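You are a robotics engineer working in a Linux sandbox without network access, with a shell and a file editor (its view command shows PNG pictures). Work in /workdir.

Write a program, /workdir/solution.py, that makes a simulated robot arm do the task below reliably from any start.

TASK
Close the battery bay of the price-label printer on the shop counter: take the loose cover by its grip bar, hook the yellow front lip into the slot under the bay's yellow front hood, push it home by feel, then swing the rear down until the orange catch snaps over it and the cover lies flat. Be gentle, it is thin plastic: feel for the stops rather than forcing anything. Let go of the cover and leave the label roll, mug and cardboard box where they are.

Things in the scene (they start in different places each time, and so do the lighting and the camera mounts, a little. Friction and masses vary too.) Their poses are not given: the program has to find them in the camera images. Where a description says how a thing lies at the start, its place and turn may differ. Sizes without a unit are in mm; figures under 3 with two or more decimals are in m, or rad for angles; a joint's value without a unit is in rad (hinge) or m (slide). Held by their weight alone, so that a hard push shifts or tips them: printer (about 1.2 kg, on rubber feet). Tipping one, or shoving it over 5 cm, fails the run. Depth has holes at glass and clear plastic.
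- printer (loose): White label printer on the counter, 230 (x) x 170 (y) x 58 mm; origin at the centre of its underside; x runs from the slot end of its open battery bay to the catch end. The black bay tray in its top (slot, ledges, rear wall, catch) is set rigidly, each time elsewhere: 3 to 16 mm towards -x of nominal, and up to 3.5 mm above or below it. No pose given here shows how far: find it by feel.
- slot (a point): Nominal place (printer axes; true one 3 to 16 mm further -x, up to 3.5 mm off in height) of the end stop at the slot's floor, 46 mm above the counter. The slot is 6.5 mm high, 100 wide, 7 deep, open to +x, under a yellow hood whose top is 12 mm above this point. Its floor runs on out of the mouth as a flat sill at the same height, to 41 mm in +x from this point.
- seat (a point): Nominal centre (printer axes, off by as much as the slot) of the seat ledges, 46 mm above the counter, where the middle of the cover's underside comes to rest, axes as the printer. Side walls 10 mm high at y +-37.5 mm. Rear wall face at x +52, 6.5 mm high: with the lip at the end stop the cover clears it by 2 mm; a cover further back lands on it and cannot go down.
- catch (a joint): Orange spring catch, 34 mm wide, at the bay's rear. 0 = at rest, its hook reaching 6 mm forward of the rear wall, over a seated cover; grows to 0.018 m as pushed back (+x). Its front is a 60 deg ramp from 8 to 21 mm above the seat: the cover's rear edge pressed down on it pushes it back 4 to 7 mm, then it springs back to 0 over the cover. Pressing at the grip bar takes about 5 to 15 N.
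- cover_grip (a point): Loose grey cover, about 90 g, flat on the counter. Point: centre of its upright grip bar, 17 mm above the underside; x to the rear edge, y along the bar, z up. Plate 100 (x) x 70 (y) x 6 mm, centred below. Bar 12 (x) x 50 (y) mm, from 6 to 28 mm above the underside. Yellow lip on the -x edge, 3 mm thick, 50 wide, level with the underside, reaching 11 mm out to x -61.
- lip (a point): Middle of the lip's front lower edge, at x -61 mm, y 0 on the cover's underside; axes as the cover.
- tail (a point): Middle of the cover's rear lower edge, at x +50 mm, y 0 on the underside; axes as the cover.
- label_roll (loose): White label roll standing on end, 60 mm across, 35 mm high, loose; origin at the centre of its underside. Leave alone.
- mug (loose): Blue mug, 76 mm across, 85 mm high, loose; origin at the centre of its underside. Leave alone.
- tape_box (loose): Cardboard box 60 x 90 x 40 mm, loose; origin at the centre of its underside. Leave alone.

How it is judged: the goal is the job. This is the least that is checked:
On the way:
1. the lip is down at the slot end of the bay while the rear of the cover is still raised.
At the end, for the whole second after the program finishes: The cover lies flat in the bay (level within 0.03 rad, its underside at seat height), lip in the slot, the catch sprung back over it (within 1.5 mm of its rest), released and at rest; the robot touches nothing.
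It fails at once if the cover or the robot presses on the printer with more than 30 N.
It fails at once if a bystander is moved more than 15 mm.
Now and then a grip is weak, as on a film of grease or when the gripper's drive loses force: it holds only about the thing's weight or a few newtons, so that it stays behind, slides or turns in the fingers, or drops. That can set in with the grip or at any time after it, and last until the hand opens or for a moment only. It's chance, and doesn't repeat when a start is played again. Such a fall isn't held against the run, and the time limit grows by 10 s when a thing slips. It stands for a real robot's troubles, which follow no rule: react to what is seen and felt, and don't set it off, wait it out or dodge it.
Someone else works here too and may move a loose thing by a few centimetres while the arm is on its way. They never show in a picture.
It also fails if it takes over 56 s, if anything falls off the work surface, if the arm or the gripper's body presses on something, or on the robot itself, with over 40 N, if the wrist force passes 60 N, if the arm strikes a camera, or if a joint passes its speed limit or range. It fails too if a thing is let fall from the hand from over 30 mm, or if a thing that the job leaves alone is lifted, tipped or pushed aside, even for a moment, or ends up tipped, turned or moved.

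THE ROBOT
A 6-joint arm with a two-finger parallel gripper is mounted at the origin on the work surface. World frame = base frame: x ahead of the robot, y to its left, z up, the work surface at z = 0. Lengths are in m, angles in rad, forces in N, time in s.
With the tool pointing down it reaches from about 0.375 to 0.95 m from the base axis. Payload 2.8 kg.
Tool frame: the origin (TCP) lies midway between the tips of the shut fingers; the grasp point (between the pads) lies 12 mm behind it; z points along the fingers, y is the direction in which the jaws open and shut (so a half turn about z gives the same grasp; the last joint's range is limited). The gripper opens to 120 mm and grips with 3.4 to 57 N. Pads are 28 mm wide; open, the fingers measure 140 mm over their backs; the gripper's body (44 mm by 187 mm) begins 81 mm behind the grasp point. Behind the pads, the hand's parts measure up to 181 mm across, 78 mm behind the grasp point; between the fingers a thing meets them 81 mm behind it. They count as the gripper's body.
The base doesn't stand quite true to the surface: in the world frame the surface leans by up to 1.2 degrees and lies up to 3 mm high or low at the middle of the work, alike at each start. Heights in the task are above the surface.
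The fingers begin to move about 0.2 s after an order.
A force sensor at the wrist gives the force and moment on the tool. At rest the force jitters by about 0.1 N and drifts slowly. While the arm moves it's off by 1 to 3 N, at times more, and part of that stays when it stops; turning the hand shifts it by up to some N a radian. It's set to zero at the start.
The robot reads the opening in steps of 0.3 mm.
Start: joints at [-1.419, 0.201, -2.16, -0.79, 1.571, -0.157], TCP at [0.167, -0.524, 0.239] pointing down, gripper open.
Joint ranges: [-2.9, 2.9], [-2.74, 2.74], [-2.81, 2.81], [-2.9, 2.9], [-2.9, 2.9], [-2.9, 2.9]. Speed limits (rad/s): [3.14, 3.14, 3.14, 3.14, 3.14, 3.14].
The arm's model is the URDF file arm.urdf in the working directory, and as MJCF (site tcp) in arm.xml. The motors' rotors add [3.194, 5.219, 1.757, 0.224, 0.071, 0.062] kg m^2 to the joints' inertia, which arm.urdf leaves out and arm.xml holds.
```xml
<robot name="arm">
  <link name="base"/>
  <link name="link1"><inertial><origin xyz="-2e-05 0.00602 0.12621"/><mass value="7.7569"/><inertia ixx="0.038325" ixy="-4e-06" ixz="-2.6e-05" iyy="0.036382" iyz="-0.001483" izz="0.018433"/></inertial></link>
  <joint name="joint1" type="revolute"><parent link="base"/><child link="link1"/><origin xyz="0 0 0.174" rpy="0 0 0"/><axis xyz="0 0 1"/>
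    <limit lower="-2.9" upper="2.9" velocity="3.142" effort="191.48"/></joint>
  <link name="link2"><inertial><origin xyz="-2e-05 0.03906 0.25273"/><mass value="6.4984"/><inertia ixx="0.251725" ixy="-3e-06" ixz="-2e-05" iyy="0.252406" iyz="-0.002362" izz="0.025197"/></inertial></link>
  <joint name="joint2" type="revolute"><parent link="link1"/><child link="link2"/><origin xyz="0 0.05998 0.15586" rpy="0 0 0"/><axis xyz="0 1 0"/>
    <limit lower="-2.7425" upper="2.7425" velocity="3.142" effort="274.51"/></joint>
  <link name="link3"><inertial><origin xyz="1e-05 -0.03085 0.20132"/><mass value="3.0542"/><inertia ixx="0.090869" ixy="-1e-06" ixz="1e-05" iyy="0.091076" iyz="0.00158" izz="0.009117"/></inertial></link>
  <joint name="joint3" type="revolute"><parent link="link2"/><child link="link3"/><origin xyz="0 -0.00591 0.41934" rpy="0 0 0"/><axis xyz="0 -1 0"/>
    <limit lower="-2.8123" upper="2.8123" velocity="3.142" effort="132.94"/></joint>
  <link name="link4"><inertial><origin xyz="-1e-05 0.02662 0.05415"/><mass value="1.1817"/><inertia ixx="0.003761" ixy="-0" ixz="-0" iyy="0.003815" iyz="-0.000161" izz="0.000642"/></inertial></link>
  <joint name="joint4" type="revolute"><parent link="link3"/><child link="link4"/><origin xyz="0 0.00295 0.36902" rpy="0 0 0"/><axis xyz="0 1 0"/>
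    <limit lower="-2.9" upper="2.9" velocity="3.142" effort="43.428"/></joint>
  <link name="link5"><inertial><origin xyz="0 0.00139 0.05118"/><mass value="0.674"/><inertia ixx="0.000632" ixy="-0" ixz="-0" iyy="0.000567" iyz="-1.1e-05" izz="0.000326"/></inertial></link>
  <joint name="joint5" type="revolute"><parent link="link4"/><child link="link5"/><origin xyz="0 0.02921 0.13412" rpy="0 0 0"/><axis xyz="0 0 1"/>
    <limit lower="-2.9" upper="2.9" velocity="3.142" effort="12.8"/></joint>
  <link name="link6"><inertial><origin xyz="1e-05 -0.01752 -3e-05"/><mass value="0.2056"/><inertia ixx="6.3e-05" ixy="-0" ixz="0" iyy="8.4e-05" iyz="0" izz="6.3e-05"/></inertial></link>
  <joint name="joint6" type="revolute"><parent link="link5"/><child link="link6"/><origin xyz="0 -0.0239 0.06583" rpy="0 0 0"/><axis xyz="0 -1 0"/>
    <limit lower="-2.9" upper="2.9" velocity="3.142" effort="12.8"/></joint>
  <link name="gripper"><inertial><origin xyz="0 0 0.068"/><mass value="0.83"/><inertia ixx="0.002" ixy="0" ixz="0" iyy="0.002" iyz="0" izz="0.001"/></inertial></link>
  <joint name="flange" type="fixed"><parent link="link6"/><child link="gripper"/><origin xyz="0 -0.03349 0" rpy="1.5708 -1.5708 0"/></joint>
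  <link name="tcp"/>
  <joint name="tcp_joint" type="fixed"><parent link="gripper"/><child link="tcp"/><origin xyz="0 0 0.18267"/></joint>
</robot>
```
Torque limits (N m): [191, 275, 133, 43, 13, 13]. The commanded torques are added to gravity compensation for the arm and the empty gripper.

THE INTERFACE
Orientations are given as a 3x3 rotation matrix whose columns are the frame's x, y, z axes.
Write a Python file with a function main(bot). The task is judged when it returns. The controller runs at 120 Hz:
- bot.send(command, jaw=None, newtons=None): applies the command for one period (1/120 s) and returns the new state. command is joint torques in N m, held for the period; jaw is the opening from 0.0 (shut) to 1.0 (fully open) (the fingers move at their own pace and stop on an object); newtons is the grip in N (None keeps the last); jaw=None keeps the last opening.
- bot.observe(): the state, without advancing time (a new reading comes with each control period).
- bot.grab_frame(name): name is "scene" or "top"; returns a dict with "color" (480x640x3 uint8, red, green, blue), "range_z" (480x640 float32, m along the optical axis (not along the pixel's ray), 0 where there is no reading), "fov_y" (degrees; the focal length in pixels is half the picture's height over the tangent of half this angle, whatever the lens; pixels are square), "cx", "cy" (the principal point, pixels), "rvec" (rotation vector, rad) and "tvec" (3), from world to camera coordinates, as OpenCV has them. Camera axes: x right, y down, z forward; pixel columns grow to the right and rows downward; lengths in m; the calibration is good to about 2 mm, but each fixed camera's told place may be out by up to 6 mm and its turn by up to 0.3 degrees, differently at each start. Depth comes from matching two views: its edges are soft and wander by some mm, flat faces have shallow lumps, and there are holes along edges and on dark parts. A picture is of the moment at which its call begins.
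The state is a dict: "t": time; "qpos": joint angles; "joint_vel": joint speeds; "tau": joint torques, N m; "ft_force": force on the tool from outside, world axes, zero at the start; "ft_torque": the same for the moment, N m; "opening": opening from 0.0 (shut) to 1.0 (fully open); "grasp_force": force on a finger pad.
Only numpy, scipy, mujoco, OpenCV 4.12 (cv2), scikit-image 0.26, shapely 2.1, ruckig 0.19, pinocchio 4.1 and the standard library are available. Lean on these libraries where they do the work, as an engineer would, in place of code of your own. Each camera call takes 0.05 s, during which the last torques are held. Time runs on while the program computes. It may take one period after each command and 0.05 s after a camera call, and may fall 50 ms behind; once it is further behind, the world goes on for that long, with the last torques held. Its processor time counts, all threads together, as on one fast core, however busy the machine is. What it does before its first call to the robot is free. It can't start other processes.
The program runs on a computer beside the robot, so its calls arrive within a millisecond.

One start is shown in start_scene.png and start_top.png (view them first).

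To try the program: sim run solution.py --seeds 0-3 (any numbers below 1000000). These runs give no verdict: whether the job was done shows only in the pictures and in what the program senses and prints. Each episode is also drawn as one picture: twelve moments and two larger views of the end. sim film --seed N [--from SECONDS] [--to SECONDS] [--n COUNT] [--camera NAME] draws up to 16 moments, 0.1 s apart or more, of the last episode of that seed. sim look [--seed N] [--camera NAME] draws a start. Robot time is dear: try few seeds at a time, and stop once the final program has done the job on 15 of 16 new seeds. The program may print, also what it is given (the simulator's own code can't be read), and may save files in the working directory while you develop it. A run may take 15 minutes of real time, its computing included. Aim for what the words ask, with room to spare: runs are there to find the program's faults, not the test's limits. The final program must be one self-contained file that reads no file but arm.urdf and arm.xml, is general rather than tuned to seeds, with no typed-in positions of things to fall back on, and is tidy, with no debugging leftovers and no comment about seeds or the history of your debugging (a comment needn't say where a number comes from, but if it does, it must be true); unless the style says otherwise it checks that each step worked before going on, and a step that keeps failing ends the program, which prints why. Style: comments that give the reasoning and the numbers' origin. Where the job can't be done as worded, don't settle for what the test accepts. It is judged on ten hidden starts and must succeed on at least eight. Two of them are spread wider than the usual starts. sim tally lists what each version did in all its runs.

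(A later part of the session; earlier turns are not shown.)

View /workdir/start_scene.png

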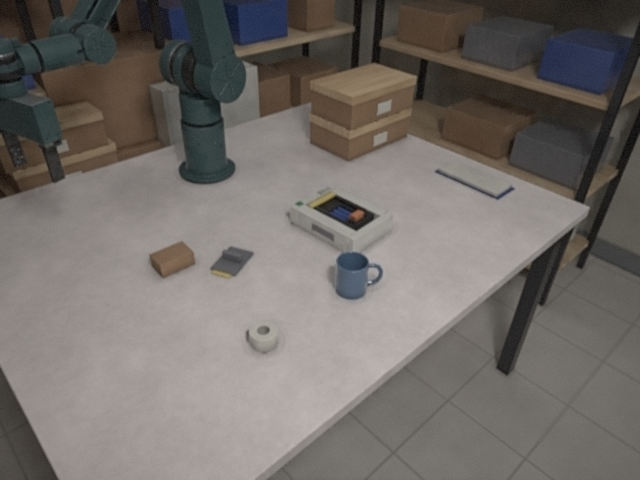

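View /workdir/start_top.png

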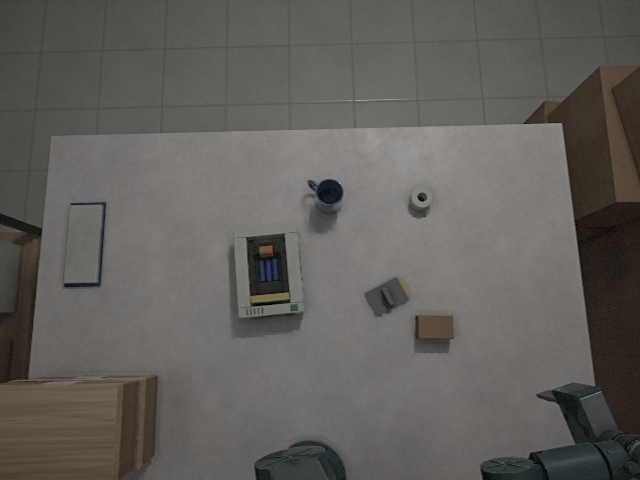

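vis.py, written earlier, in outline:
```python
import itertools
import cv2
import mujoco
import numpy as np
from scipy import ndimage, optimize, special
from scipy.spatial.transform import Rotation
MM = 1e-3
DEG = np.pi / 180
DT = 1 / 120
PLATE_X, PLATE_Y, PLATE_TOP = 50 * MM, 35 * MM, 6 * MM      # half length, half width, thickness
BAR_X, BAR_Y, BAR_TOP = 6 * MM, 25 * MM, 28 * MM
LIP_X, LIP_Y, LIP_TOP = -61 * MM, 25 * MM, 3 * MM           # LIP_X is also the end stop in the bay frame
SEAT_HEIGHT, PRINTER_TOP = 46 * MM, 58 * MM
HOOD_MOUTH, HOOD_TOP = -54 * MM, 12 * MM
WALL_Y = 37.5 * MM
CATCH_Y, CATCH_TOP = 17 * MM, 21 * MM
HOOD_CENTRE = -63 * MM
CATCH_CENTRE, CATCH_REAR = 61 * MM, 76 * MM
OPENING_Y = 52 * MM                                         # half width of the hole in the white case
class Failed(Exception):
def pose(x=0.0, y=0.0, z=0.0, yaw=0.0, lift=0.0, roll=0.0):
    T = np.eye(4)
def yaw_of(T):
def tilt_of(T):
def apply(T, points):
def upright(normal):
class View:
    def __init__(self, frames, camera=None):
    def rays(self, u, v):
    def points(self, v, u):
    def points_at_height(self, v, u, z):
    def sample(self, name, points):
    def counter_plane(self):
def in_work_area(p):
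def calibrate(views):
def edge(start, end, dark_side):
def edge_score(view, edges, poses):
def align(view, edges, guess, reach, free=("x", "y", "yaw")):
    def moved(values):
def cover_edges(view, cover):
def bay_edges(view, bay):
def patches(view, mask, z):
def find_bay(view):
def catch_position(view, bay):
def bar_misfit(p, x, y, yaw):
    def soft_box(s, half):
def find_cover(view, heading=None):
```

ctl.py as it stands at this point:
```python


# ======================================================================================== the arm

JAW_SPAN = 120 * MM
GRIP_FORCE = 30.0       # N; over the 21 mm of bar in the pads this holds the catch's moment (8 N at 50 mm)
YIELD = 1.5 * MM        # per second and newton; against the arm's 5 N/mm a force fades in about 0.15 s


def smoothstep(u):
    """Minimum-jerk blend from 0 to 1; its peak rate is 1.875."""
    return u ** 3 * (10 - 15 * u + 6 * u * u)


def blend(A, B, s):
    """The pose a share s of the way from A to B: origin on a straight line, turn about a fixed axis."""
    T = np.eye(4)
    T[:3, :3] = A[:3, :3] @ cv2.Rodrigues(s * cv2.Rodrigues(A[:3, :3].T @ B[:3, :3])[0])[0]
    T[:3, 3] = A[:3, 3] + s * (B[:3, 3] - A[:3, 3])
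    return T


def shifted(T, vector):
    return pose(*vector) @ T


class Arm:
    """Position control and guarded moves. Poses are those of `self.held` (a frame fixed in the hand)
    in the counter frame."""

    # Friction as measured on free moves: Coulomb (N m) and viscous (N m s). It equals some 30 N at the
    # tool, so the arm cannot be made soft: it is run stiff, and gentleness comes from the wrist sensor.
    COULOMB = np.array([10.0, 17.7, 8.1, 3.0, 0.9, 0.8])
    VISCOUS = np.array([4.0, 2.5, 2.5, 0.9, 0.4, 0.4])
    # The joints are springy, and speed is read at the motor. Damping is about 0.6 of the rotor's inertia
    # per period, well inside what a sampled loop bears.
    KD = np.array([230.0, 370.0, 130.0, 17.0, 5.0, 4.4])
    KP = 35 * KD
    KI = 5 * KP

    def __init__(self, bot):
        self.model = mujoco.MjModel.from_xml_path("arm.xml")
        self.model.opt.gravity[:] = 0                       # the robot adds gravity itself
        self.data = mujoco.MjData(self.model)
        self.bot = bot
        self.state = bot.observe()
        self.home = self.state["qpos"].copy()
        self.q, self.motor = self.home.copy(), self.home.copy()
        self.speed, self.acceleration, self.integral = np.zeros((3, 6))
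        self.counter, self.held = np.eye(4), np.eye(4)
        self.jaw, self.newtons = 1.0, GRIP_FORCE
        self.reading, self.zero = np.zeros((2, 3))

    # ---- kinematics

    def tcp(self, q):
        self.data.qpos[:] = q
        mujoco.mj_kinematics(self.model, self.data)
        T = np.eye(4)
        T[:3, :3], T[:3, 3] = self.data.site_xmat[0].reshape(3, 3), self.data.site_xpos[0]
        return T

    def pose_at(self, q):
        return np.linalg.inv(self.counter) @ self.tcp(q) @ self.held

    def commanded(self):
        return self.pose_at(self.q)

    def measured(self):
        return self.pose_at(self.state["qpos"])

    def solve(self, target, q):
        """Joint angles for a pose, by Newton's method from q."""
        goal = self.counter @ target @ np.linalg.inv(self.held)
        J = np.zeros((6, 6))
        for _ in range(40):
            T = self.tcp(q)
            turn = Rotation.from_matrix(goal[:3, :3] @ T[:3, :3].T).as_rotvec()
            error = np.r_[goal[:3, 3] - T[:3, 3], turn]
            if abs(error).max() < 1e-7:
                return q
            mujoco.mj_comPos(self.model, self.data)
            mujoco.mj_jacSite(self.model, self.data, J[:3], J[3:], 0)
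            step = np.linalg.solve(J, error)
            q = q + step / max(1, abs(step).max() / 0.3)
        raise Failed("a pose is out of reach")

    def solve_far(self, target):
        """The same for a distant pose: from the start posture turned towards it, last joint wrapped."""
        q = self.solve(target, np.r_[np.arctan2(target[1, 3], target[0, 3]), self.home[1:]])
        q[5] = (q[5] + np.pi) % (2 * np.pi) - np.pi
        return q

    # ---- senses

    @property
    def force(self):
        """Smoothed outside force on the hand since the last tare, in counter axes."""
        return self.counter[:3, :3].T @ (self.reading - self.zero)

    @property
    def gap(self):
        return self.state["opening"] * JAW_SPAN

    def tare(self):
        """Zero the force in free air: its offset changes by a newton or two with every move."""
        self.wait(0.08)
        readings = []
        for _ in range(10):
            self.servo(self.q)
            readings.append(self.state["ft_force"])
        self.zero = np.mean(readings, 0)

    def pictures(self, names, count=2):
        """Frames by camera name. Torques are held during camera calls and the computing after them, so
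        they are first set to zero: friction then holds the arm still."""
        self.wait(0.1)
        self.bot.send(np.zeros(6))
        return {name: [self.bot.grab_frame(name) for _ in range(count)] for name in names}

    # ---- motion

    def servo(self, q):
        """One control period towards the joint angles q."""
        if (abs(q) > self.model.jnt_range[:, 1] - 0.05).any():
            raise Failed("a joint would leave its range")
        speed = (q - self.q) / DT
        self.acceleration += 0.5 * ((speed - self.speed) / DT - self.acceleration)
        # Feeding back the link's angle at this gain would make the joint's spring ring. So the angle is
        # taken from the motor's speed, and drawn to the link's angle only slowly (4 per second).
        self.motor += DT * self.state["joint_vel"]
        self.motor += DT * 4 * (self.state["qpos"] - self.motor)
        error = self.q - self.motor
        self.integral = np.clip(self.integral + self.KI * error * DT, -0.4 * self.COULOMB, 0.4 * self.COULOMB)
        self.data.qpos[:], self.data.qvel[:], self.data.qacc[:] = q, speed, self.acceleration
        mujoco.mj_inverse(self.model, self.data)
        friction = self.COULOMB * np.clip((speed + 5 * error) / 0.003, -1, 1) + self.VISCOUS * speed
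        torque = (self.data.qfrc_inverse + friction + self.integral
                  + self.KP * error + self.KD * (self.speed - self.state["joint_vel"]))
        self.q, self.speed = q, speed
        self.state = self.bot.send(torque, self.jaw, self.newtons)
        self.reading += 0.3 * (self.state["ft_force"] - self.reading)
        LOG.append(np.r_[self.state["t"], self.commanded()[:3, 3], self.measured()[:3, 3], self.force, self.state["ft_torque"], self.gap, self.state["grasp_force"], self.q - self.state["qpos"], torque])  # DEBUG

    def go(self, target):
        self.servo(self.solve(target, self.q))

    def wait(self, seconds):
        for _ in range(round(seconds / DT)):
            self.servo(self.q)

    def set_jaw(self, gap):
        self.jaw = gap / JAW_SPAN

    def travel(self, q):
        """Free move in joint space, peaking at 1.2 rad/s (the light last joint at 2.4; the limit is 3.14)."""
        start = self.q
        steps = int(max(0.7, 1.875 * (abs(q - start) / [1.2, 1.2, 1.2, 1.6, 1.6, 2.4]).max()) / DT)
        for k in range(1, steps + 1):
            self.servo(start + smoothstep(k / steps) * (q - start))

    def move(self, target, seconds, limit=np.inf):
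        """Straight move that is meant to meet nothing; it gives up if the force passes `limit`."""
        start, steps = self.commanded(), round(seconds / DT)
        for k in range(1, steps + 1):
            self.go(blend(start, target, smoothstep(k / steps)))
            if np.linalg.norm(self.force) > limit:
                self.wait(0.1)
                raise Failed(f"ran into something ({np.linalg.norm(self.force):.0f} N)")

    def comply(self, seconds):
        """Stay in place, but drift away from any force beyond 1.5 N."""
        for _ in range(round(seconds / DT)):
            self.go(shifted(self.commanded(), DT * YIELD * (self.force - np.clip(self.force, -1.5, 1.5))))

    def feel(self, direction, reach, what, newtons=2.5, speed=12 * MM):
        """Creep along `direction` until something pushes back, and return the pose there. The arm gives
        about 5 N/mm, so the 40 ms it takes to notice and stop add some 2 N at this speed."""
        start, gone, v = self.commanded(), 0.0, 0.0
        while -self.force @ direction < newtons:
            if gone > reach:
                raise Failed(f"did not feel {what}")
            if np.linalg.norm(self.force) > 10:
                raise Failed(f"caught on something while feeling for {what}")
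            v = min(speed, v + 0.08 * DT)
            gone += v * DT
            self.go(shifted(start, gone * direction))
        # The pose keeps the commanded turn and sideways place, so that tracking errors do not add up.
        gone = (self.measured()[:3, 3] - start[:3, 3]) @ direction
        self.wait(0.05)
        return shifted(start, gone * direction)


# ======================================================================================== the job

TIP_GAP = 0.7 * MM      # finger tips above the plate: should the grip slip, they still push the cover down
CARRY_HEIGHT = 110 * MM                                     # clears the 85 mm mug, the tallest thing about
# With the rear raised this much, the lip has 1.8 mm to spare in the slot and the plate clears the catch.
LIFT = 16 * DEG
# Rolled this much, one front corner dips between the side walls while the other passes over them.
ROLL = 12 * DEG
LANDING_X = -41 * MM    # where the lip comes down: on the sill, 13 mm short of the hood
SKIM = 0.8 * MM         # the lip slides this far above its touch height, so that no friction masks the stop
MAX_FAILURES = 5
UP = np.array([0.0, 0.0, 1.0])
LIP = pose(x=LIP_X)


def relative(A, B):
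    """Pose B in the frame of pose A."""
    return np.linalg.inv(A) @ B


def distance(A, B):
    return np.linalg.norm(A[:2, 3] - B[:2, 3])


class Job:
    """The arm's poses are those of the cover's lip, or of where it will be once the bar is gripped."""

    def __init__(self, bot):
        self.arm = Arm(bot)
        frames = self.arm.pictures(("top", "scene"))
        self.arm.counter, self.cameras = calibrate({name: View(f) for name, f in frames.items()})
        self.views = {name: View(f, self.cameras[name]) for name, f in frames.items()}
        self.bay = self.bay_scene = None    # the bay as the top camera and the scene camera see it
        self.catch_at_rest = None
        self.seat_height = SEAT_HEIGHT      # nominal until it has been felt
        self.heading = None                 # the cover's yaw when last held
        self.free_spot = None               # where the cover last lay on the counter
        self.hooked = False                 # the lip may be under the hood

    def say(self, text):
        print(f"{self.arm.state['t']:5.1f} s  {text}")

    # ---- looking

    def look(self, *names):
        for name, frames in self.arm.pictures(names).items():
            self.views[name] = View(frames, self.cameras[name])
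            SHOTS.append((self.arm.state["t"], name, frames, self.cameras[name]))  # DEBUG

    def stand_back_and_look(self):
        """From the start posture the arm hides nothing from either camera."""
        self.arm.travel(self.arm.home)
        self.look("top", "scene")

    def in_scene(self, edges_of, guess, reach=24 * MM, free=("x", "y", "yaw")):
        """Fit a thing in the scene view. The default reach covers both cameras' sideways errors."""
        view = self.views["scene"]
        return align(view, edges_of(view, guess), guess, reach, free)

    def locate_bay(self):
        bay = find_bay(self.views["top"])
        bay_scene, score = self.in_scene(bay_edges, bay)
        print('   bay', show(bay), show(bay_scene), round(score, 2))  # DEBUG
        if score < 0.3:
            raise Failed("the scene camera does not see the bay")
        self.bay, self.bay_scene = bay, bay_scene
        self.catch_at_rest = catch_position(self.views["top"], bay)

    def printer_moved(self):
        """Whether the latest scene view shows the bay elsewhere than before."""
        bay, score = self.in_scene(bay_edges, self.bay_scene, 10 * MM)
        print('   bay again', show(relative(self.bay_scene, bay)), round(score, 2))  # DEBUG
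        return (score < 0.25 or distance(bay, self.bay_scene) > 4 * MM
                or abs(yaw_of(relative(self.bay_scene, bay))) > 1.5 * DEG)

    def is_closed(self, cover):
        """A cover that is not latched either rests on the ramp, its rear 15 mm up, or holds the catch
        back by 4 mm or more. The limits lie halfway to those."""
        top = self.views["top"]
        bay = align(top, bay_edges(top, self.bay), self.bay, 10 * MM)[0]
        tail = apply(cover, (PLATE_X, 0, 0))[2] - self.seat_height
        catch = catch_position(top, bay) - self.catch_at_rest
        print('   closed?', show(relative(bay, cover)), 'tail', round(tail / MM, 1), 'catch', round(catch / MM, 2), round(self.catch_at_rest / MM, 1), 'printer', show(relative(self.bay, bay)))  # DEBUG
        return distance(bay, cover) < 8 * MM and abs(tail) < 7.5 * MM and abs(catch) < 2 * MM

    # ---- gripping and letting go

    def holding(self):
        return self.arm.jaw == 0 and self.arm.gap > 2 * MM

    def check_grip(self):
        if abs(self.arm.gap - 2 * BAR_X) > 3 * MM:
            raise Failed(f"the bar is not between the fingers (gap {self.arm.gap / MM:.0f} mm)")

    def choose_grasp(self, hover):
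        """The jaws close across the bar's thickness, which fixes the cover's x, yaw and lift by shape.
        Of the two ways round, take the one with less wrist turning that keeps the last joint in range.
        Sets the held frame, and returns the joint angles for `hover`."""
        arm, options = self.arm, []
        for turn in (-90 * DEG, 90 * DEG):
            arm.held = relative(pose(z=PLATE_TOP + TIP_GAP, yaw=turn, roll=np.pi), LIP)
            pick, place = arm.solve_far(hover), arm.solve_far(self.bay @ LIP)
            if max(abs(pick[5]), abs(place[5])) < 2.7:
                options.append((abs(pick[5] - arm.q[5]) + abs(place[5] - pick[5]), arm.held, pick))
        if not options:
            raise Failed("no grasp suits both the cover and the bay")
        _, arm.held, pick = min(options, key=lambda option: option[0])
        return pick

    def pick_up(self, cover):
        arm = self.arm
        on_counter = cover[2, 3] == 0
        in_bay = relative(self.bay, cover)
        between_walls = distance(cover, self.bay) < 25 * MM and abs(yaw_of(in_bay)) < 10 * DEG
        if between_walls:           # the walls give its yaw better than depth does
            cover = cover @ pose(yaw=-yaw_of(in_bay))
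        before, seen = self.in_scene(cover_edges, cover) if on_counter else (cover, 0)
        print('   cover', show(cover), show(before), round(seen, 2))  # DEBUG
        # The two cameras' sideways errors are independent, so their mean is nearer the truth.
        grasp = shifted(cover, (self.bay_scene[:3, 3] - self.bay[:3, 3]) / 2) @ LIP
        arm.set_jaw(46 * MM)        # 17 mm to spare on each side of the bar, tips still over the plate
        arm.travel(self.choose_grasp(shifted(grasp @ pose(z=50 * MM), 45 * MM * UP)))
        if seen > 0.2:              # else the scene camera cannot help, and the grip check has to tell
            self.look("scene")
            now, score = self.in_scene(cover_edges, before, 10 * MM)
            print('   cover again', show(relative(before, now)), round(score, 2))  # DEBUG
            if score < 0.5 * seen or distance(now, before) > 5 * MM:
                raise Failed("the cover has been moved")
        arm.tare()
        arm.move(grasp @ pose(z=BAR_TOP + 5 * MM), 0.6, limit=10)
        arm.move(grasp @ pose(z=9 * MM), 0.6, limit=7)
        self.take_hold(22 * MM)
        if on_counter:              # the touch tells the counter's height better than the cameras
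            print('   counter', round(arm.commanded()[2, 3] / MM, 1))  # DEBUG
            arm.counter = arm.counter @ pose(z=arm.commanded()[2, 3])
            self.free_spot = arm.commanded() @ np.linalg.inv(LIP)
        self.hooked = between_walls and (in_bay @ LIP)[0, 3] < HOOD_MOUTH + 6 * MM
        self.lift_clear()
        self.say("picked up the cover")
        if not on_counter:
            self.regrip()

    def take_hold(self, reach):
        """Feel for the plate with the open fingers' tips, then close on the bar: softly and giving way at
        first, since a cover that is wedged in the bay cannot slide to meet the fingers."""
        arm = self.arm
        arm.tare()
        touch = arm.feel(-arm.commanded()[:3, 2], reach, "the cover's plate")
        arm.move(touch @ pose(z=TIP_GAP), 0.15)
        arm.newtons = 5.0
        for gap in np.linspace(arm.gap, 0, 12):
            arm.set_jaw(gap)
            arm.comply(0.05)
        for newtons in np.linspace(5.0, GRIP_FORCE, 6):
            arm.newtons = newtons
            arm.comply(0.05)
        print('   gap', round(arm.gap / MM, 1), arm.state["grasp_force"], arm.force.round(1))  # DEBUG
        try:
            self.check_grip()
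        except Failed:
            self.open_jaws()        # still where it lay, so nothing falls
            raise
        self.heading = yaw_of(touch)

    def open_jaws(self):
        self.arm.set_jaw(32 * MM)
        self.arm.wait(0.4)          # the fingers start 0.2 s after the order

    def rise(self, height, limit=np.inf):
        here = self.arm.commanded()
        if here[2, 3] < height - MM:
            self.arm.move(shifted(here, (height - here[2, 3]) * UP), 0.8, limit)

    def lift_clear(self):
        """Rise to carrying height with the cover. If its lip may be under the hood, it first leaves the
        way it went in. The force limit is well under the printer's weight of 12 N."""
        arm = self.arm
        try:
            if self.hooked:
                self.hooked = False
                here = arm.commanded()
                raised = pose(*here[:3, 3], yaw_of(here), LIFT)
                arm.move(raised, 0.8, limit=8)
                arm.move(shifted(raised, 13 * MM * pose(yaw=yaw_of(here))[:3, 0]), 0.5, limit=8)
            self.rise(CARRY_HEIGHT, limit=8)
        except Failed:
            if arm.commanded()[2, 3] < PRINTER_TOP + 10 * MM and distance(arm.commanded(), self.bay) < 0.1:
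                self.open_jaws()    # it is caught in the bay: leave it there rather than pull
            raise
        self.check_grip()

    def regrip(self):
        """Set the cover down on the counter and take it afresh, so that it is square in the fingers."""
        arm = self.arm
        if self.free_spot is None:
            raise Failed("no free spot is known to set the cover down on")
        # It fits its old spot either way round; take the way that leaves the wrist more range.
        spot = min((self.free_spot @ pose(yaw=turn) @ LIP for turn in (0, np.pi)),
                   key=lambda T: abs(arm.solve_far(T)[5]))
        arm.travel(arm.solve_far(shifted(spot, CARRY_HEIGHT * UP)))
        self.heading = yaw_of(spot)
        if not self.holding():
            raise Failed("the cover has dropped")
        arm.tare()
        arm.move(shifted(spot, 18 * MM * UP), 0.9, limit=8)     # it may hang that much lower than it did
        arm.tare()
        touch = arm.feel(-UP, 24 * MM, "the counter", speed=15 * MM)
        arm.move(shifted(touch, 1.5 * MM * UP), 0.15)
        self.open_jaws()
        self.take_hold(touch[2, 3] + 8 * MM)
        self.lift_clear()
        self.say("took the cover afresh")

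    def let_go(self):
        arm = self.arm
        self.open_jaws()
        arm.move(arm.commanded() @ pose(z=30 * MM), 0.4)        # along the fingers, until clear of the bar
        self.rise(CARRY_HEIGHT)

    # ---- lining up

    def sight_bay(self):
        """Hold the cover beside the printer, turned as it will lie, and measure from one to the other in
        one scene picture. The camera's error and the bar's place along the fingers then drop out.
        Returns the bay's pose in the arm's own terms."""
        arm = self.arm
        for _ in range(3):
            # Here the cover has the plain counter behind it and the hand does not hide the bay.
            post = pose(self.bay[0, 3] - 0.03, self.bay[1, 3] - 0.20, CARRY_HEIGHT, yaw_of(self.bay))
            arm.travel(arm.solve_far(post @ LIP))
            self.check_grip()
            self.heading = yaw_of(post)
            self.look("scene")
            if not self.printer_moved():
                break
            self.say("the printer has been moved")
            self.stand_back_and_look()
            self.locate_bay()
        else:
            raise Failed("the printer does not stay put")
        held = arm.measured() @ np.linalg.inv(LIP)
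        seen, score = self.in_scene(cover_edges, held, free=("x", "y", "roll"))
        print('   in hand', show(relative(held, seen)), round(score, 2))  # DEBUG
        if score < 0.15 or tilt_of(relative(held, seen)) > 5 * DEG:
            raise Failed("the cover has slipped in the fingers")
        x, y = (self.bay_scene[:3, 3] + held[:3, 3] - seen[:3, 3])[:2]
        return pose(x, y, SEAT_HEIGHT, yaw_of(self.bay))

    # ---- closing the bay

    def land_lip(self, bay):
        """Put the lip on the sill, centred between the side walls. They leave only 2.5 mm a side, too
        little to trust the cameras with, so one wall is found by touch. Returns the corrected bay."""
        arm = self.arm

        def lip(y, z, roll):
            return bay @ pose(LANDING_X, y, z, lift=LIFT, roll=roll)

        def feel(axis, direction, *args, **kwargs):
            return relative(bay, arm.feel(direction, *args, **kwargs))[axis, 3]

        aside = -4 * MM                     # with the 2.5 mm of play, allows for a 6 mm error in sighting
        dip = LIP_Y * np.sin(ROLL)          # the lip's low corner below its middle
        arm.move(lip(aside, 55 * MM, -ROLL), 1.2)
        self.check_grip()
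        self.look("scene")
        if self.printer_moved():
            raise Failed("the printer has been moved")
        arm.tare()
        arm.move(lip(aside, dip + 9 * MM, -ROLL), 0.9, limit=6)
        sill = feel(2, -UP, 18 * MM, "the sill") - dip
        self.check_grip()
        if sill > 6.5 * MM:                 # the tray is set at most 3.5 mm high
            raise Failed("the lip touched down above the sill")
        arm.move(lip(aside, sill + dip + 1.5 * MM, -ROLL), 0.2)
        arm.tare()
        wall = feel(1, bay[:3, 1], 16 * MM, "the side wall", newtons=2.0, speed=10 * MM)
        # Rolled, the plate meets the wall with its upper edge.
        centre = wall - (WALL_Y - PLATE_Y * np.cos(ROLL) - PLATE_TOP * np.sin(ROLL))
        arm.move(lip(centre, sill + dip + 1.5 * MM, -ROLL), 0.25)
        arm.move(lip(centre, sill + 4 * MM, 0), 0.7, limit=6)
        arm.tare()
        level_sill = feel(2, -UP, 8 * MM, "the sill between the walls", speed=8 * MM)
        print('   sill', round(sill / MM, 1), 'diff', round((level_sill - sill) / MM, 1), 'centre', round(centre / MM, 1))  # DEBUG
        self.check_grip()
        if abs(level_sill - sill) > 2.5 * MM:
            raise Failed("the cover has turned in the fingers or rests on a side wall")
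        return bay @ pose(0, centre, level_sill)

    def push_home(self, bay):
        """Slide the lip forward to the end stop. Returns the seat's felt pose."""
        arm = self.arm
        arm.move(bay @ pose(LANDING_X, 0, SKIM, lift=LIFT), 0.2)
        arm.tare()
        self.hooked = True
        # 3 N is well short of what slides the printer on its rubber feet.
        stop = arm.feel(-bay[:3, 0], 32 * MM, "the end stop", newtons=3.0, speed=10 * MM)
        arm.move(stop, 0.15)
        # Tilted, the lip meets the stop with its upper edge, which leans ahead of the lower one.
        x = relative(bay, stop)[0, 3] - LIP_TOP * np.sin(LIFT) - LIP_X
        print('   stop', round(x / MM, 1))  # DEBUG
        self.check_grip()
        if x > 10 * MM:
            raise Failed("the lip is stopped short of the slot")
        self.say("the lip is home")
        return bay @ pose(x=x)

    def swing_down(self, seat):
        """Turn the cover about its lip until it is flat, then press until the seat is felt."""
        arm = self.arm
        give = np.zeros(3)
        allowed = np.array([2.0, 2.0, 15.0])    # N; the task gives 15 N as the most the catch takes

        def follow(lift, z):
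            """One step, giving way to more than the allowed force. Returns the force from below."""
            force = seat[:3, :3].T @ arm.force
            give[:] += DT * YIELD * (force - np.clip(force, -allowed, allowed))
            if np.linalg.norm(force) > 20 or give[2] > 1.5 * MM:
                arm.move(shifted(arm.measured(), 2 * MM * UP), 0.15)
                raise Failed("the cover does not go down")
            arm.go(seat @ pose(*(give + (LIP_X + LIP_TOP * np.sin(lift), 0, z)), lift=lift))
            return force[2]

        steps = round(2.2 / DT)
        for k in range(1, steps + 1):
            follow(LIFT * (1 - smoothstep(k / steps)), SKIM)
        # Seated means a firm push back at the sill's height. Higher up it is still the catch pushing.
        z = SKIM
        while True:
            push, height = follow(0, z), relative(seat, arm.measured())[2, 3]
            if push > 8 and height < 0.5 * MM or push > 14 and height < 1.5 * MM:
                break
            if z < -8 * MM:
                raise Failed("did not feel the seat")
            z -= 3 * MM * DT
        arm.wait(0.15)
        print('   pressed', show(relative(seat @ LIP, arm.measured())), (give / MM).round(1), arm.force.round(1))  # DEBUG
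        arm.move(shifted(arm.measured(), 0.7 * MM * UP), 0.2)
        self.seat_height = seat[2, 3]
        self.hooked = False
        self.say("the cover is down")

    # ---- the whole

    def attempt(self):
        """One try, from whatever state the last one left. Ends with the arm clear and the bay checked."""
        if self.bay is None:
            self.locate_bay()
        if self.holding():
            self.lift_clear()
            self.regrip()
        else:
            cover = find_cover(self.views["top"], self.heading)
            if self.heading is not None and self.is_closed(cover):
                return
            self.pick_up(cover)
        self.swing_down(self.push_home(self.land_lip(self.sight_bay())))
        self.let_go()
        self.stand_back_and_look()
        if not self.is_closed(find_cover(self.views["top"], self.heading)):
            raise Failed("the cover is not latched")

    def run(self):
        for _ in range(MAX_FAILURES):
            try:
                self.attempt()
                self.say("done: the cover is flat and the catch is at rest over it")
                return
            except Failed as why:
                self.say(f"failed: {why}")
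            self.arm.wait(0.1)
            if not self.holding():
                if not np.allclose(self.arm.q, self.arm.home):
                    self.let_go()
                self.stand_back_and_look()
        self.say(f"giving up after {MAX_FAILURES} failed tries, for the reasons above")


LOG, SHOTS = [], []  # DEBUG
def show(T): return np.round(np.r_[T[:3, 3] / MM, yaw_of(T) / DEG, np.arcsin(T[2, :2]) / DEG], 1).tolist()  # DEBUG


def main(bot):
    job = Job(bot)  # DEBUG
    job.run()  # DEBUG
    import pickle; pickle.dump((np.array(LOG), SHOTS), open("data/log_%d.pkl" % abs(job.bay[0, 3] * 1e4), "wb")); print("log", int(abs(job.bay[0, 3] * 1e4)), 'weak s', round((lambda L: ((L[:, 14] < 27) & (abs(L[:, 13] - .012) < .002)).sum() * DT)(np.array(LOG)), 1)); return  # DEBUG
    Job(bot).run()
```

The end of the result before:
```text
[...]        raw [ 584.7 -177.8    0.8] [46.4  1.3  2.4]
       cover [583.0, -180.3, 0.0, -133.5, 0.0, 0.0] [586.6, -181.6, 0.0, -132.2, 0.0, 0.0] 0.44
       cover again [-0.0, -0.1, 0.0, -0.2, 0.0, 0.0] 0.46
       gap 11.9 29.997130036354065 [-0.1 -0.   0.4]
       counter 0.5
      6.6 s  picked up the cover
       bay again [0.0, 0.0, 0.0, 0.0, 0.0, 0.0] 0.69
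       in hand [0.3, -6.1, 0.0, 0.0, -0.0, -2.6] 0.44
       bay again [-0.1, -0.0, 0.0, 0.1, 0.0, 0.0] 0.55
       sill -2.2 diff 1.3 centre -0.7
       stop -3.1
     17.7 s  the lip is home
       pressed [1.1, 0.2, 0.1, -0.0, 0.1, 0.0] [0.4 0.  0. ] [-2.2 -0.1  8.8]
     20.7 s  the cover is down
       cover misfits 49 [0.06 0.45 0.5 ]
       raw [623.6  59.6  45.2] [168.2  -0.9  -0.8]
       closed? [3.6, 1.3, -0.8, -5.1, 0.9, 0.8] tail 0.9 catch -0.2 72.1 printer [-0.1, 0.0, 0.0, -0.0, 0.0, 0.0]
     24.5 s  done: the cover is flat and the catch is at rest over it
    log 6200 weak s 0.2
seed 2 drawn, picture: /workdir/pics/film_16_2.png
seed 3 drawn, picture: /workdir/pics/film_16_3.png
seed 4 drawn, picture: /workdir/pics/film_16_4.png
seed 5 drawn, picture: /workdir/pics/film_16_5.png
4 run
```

```bash
cd /workdir; sim film --seed 3 --from 11.5 --to 20.4 --n 4; cat > a5.py <<'E'
import sys,pickle; from vis import *
out=[]
for a in sys.argv[1:]:
    L,S=pickle.load(open(f'data/log_{a}.pkl','rb'))
    S=[s for s in S if s[1]=='scene']; ims=[]
    for s in S[-3:-1]:
        W=View(s[2],s[3]); p=L[np.argmin(abs(L[:,0]-s[0]+.1)),4:7]+[.06,0,0]
        c=apply(W.inverse,p); uv=c[:2]/c[2]*W.focal+W.centre
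        im=cv2.resize(cv2.getRectSubPix(W.colour,(100,100),tuple(uv)),None,fx=5,fy=5,interpolation=cv2.INTER_LANCZOS4)
        ims.append(np.clip((im.clip(0)/np.percentile(im,98))**.7*255,0,255).astype(np.uint8)[...,::-1])
    out.append(np.vstack(ims))
cv2.imwrite('pics/ih.png',np.hstack(out))
E
python a5.py 5542 4722 6041 6200
```

View /workdir/pics/ih.png

View /workdir/pics/film_16_3.png

```text
picture: /workdir/pics/part_1_3.png
```

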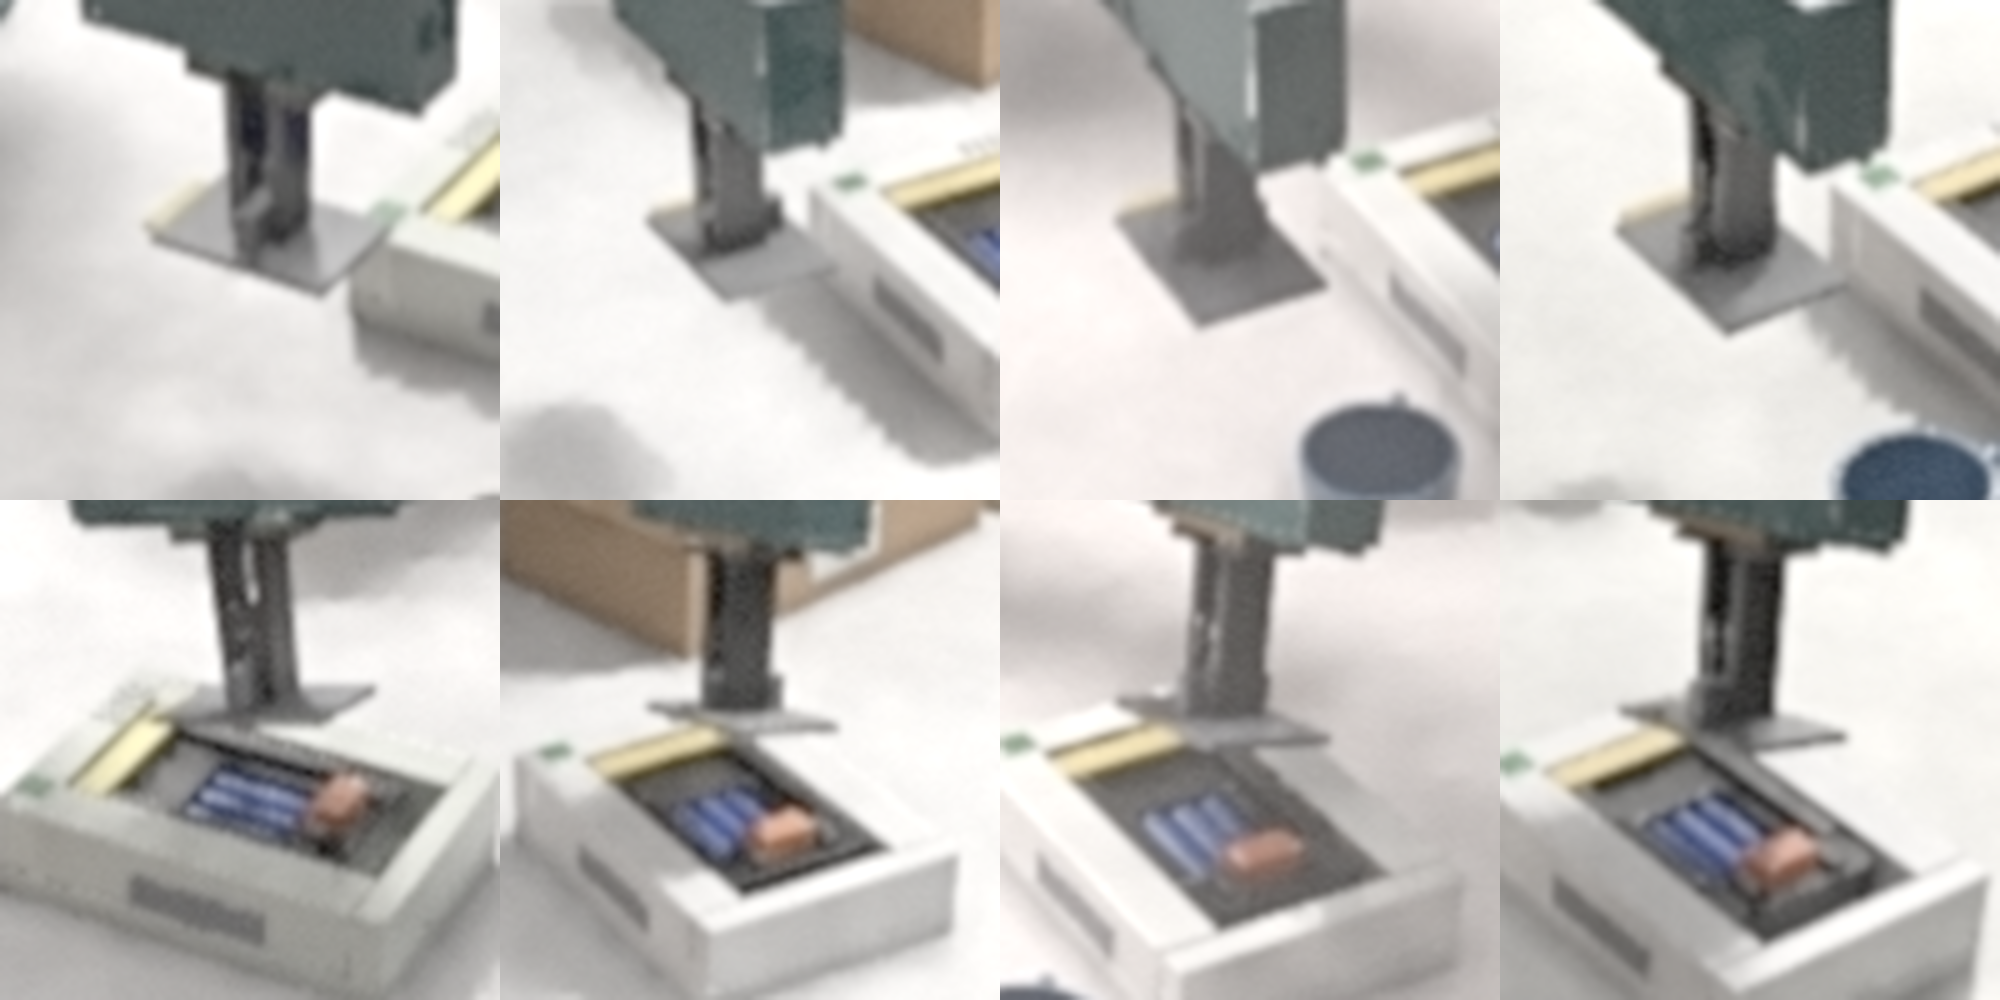

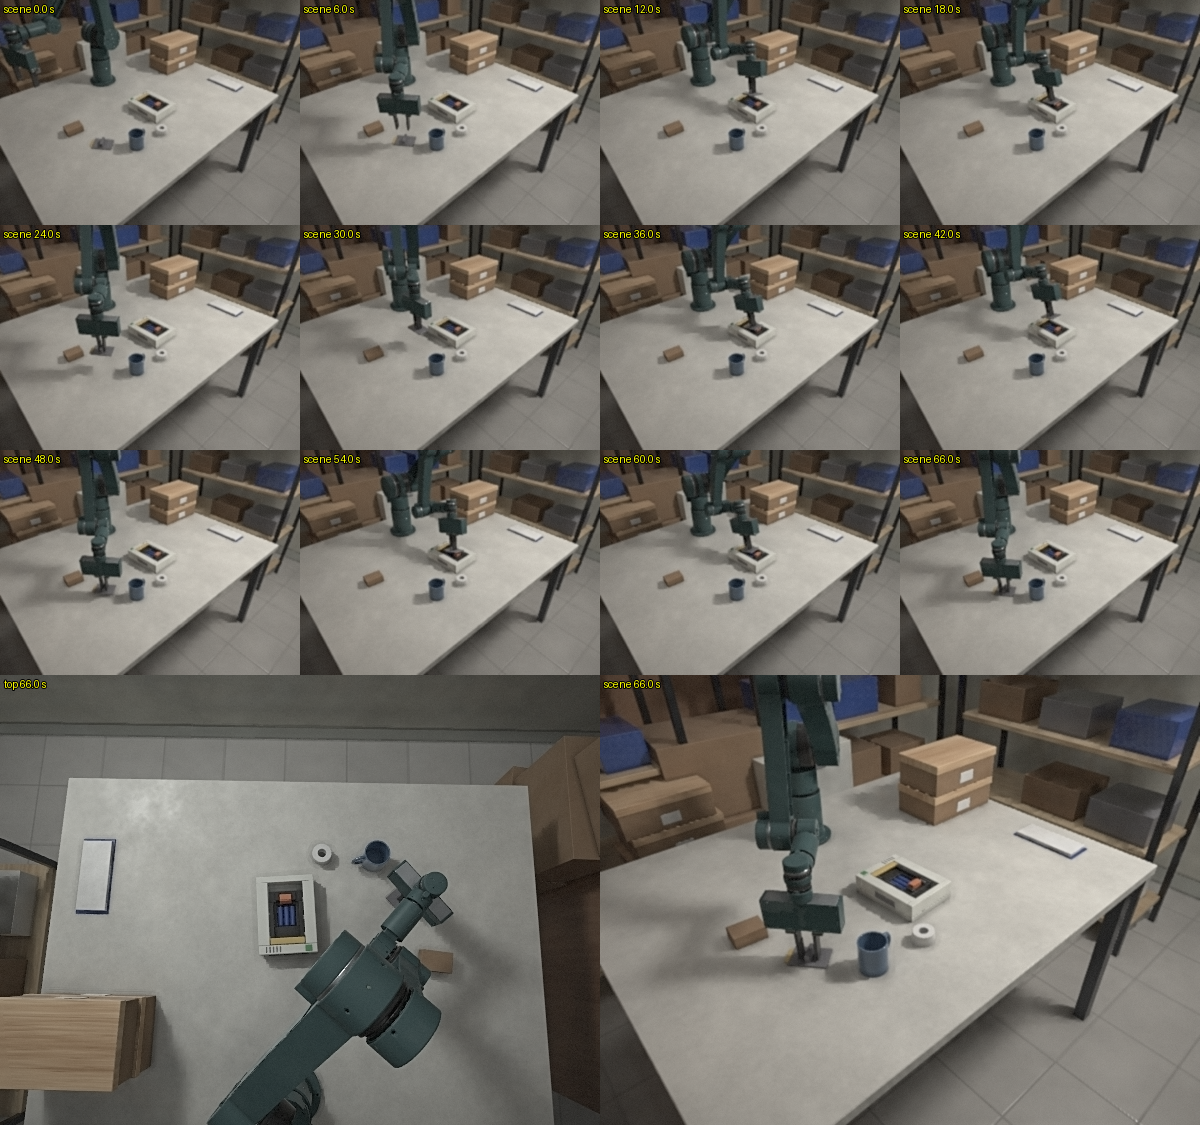

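```bash
cd /workdir; python - <<'E'
s=open('ctl.py').read()
def rep(a,b):
    global s
    assert a in s, a
    s=s.replace(a,b)
rep("post = pose(self.bay[0, 3] - 0.03, self.bay[1, 3] - 0.20,","post = pose(max(self.bay[0, 3], 0.45), self.bay[1, 3] - 0.28,")
rep('''        x, y = (self.bay_scene[:3, 3] + held[:3, 3] - seen[:3, 3])[:2]
        return pose(x, y, SEAT_HEIGHT, yaw_of(self.bay))
''','''        # Lengthways the jaws fix the cover's place and the sill is long: the cameras' mean will do.
        bay = self.between_cameras(self.bay)
        return bay @ pose(y=relative(bay, shifted(self.bay_scene, held[:3, 3] - seen[:3, 3]))[1, 3])
''')
rep('''        # The two cameras' sideways errors are independent, so their mean is nearer the truth.
        grasp = shifted(cover, (self.bay_scene[:3, 3] - self.bay[:3, 3]) / 2) @ LIP
''','''        grasp = self.between_cameras(cover) @ LIP
''')
rep('''    def printer_moved''','''    def between_cameras(self, from_top):
        """The two cameras' sideways errors are independent, so halfway between them is nearer the truth."""
        return shifted(from_top, (self.bay_scene[:3, 3] - self.bay[:3, 3]) / 2)

    def printer_moved''')
rep('''32 * MM, "the end stop", newtons=3.0, speed=10 * MM)''','''38 * MM, "the end stop", newtons=3.0, speed=14 * MM)''')
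rep("if x > 10 * MM:","if x > 12 * MM:")
open('ctl.py','w').write(s)
E
cat vis.py ctl.py > dev.py; sim run dev.py --seeds 3,6-10 | grep -v -E "raw|misfits|drawn"
```

```text
seed 3: ran (27.59 s, 0.47 s of it while the program computed)
  peaks (forces smoothed over 0.04 s; joint_speed as a share of its limit): {'wrist_N': 8.82, 'joint_speed': 0.58}; upsets: ['cover was moved 25 mm at 1.1 s']
  printed:
       bay [493.6, 15.2, 46.0, 4.5, 0.0, 0.0] [494.0, 18.0, 46.0, 4.8, 0.0, 0.0] 0.69
       cover [568.1, -366.1, 0.0, 41.4, 0.0, 0.0] [566.1, -365.2, 0.0, 42.1, 0.0, 0.0] 0.38
       cover again [4.7, 24.6, 0.0, -0.6, 0.0, 0.0] 0.37
      1.7 s  failed: the cover has been moved
       cover [555.6, -345.0, 0.0, 41.0, 0.0, 0.0] [553.0, -343.9, 0.0, 41.4, 0.0, 0.0] 0.39
       cover again [0.2, -0.1, 0.0, 0.1, 0.0, 0.0] 0.37
       gap 11.9 29.99825745820999 [-0.1 -0.1 -0. ]
       counter -1.0
     10.0 s  picked up the cover
       bay again [0.4, -0.2, 0.0, 0.2, 0.0, 0.0] 0.68
       in hand [-2.3, 1.0, -0.0, -0.0, 0.0, -1.9] 0.38
       bay again [-0.2, -0.1, 0.0, 0.3, 0.0, 0.0] 0.56
       sill -0.5 diff 0.5 centre -1.3
       stop -2.9
     19.4 s  the lip is home
       pressed [0.7, -0.2, 0.1, 0.0, 0.1, -0.0] [0.5 0.  0. ] [-2.7  0.3  9. ]
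     22.3 s  the cover is down
       closed? [-2.2, 0.9, -0.1, 0.2, 2.1, 0.6] tail 1.8 catch -0.3 71.8 printer [0.2, 0.0, 0.0, -0.0, 0.0, 0.0]
     25.9 s  done: the cover is flat and the catch is at rest over it
    log 4935 weak s 0.2
seed 6: ran (24.02 s, 0.31 s of it while the program computed)
  peaks (forces smoothed over 0.04 s; joint_speed as a share of its limit): {'wrist_N': 7.65, 'joint_speed': 0.63}
  printed:
       bay [656.5, 118.8, 46.0, -3.2, 0.0, 0.0] [655.9, 119.4, 46.0, -3.0, 0.0, 0.0] 0.64
       cover [544.4, -279.8, 0.0, -59.2, 0.0, 0.0] [544.9, -282.9, 0.0, -58.7, 0.0, 0.0] 0.47
       cover again [-0.1, 0.0, 0.0, -0.1, 0.0, 0.0] 0.46
       gap 11.9 29.999772012233734 [-0.2 -0.1  0.4]
       counter -1.3
      6.3 s  picked up the cover
       bay again [0.1, 0.0, 0.0, -0.1, 0.0, 0.0] 0.56
       in hand [-2.1, 0.5, -0.0, -0.0, 0.0, -1.5] 0.47
       bay again [-0.0, -0.2, 0.0, -0.1, 0.0, 0.0] 0.45
       sill -0.4 diff 0.9 centre -1.1
       stop 1.2
     15.4 s  the lip is home
       pressed [0.7, 0.4, 0.0, 0.0, 0.1, 0.1] [0.3 0.  0. ] [-2.7  0.2  8.4]
     18.4 s  the cover is down
       closed? [1.1, 1.8, 1.3, 9.2, 1.2, 1.4] tail 1.8 catch 0.1 71.7 printer [-0.3, -0.0, 0.0, -0.2, 0.0, 0.0]
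     22.4 s  done: the cover is flat and the catch is at rest over it
    log 6565 weak s 0.2
seed 7: ran (24.46 s, 0.34 s of it while the program computed)
  peaks (forces smoothed over 0.04 s; joint_speed as a share of its limit): {'wrist_N': 8.22, 'joint_speed': 0.5}
  printed:
       bay [558.7, 129.6, 46.0, -8.6, 0.0, 0.0] [564.7, 134.6, 46.0, -8.8, 0.0, 0.0] 0.62
       cover [547.0, -155.8, 0.0, 6.5, 0.0, 0.0] [552.2, -152.2, 0.0, 6.6, 0.0, 0.0] 0.32
       cover again [0.1, -0.1, 0.0, -0.3, 0.0, 0.0] 0.31
       gap 11.9 29.999452829360962 [0.2 0.  0.1]
       counter -2.3
      6.8 s  picked up the cover
       bay again [0.1, -0.0, 0.0, -0.0, 0.0, 0.0] 0.62
       in hand [-1.5, 1.5, 0.0, -0.0, -0.0, -2.3] 0.45
       bay again [-0.1, 0.1, 0.0, -0.2, 0.0, 0.0] 0.53
       sill 1.0 diff 1.3 centre -0.8
       stop -0.5
     15.8 s  the lip is home
       pressed [1.0, 0.3, 0.1, 0.0, 0.1, 0.1] [0.5 0.  0. ] [-1.6 -0.   9. ]
     18.8 s  the cover is down
       closed? [-1.2, 2.9, 3.9, -5.7, 0.1, -0.1] tail 1.7 catch -0.3 72.1 printer [0.3, 0.0, 0.0, -0.0, 0.0, 0.0]
     22.8 s  done: the cover is flat and the catch is at rest over it
    log 5586 weak s 0.2
seed 8: ran (45.45 s, 0.69 s of it while the program computed)
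  peaks (forces smoothed over 0.04 s; joint_speed as a share of its limit): {'wrist_N': 7.78, 'joint_speed': 0.69}; upsets: ['cover was moved 16 mm at 1.3 s']
  printed:
       bay [575.0, 124.7, 46.0, 12.1, 0.0, 0.0] [575.7, 134.2, 46.0, 12.4, 0.0, 0.0] 0.58
       cover [473.0, -211.3, 0.0, -19.6, 0.0, 0.0] [473.5, -206.3, 0.0, -19.6, 0.0, 0.0] 0.35
       cover again [4.3, 15.4, 0.0, 0.0, 0.0, 0.0] 0.42
      1.9 s  failed: the cover has been moved
       cover [482.0, -198.5, 0.0, -19.9, 0.0, 0.0] [482.6, -193.3, 0.0, -19.6, 0.0, 0.0] 0.36
       cover again [0.1, 0.1, 0.0, 0.1, 0.0, 0.0] 0.42
       gap 11.9 12.653276771306992 [ 0.  -0.   0.1]
       counter 0.5
     10.5 s  failed: the bar is not between the fingers (gap 1 mm)
       closed? [-158.2, -296.9, -46.0, -32.0, 0.0, 0.0] tail -46.0 catch 0.0 71.5 printer [-0.0, -0.0, 0.0, 0.0, 0.0, 0.0]
       cover [482.8, -198.8, 0.0, -19.8, 0.0, 0.0] [483.3, -193.6, 0.0, -19.9, 0.0, 0.0] 0.35
       cover again [0.1, 0.0, 0.0, 0.1, 0.0, 0.0] 0.41
       gap 11.9 9.487498551607132 [-0.1  0.  -0. ]
       counter 0.0
     19.0 s  failed: the bar is not between the fingers (gap 1 mm)
       closed? [-157.6, -297.3, -46.0, -32.1, 0.0, 0.0] tail -46.0 catch 0.0 71.5 printer [-0.1, -0.0, 0.0, 0.1, 0.0, 0.0]
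       cover [483.8, -199.3, 0.0, -19.9, 0.0, 0.0] [484.1, -194.0, 0.0, -20.0, 0.0, 0.0] 0.35
       cover again [0.2, 0.1, 0.0, 0.2, 0.0, 0.0] 0.41
       gap 11.9 29.995995461940765 [-0.1  0.   0.1]
       counter 0.0
     27.5 s  picked up the cover
       bay again [0.5, -0.0, 0.0, -0.2, 0.0, 0.0] 0.48
       in hand [-0.5, 1.1, 0.0, 0.0, -0.0, -1.3] 0.43
       bay again [0.2, -0.1, 0.0, 0.0, 0.0, 0.0] 0.55
       sill -1.4 diff 0.7 centre -1.7
       stop -1.0
     36.8 s  the lip is home
       pressed [1.1, -0.4, 0.0, 0.0, 0.1, -0.0] [0.5 0.  0. ] [-1.3 -0.2  8.8]
     39.8 s  the cover is down
       closed? [0.3, -1.7, -0.4, -5.7, 1.6, -0.9] tail 1.7 catch 0.5 71.5 printer [-0.6, 0.0, 0.0, -0.1, 0.0, 0.0]
     43.8 s  done: the cover is flat and the catch is at rest over it
    log 5749 weak s 1.2
seed 9: ran (30.87 s, 0.42 s of it while the program computed)
  peaks (forces smoothed over 0.04 s; joint_speed as a share of its limit): {'wrist_N': 7.11, 'joint_speed': 0.77}; upsets: ['cover was moved 22 mm at 1.6 s']
  printed:
       bay [562.7, 152.3, 46.0, 11.8, 0.0, 0.0] [547.4, 149.2, 46.0, 11.4, 0.0, 0.0] 0.61
       cover [557.6, -75.6, 0.0, -144.3, 0.0, 0.0] [546.3, -78.5, 0.0, -143.6, 0.0, 0.0] 0.38
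       cover again [8.4, -2.5, 0.0, 0.3, 0.0, 0.0] 0.23
      2.3 s  failed: the cover has been moved
       cover [538.7, -86.5, 0.0, -143.9, 0.0, 0.0] [527.4, -89.2, 0.0, -143.5, 0.0, 0.0] 0.37
       cover again [0.0, -0.0, 0.0, 0.0, 0.0, 0.0] 0.39
       gap 11.9 29.9995020031929 [-0.2 -0.2 -0.2]
       counter 1.8
     11.6 s  picked up the cover
       bay again [0.3, -0.1, 0.0, 0.4, 0.0, 0.0] 0.63
       in hand [-4.5, 4.9, 0.0, -0.0, 0.0, -1.7] 0.41
       bay again [0.0, 0.1, 0.0, -0.1, 0.0, 0.0] 0.54
       sill 1.6 diff 0.5 centre -1.3
       stop -3.0
     22.2 s  the lip is home
       pressed [0.8, -0.1, -0.0, -0.0, 0.1, -0.0] [0.5 0.  0. ] [-2.2  0.1  8.4]
     25.2 s  the cover is down
       closed? [1.1, -0.6, 3.7, 1.0, -0.6, -0.1] tail 1.0 catch -0.2 73.0 printer [0.0, 0.0, 0.0, 0.0, 0.0, 0.0]
     29.2 s  done: the cover is flat and the catch is at rest over it
    log 5627 weak s 0.2
seed 10: ran (24.97 s, 0.26 s of it while the program computed)
  peaks (forces smoothed over 0.04 s; joint_speed as a share of its limit): {'wrist_N': 7.7, 'joint_speed': 0.77}
  printed:
       bay [508.5, 57.0, 46.0, -11.7, 0.0, 0.0] [512.5, 63.0, 46.0, -11.8, 0.0, 0.0] 0.62
       cover [553.2, -222.0, 0.0, 87.5, 0.0, 0.0] [553.0, -215.7, 0.0, 85.6, 0.0, 0.0] 0.25
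       cover again [0.1, -0.7, 0.0, 1.4, 0.0, 0.0] 0.27
       gap 11.9 29.997852444648743 [-0.3  0.1  0.5]
       counter 2.5
      6.2 s  picked up the cover
       bay again [0.2, 0.0, 0.0, -0.1, 0.0, 0.0] 0.66
       in hand [-0.5, 13.5, 0.0, 0.0, 0.0, -1.5] 0.45
       bay again [0.4, -0.1, 0.0, 0.3, 0.0, 0.0] 0.53
       sill -3.8 diff -0.1 centre -0.4
       stop -4.6
     16.7 s  the lip is home
       pressed [0.7, 0.3, 0.2, -0.0, 0.1, 0.0] [0.4 0.  0. ] [-2.1  0.6  8.8]
     19.6 s  the cover is down
       closed? [0.4, 3.0, -3.3, 3.8, -2.3, 5.5] tail -1.4 catch 0.3 72.1 printer [-0.4, -0.0, 0.0, -0.0, 0.0, 0.0]
     23.4 s  done: the cover is flat and the catch is at rest over it
    log 5084 weak s 0.2
6 run
```

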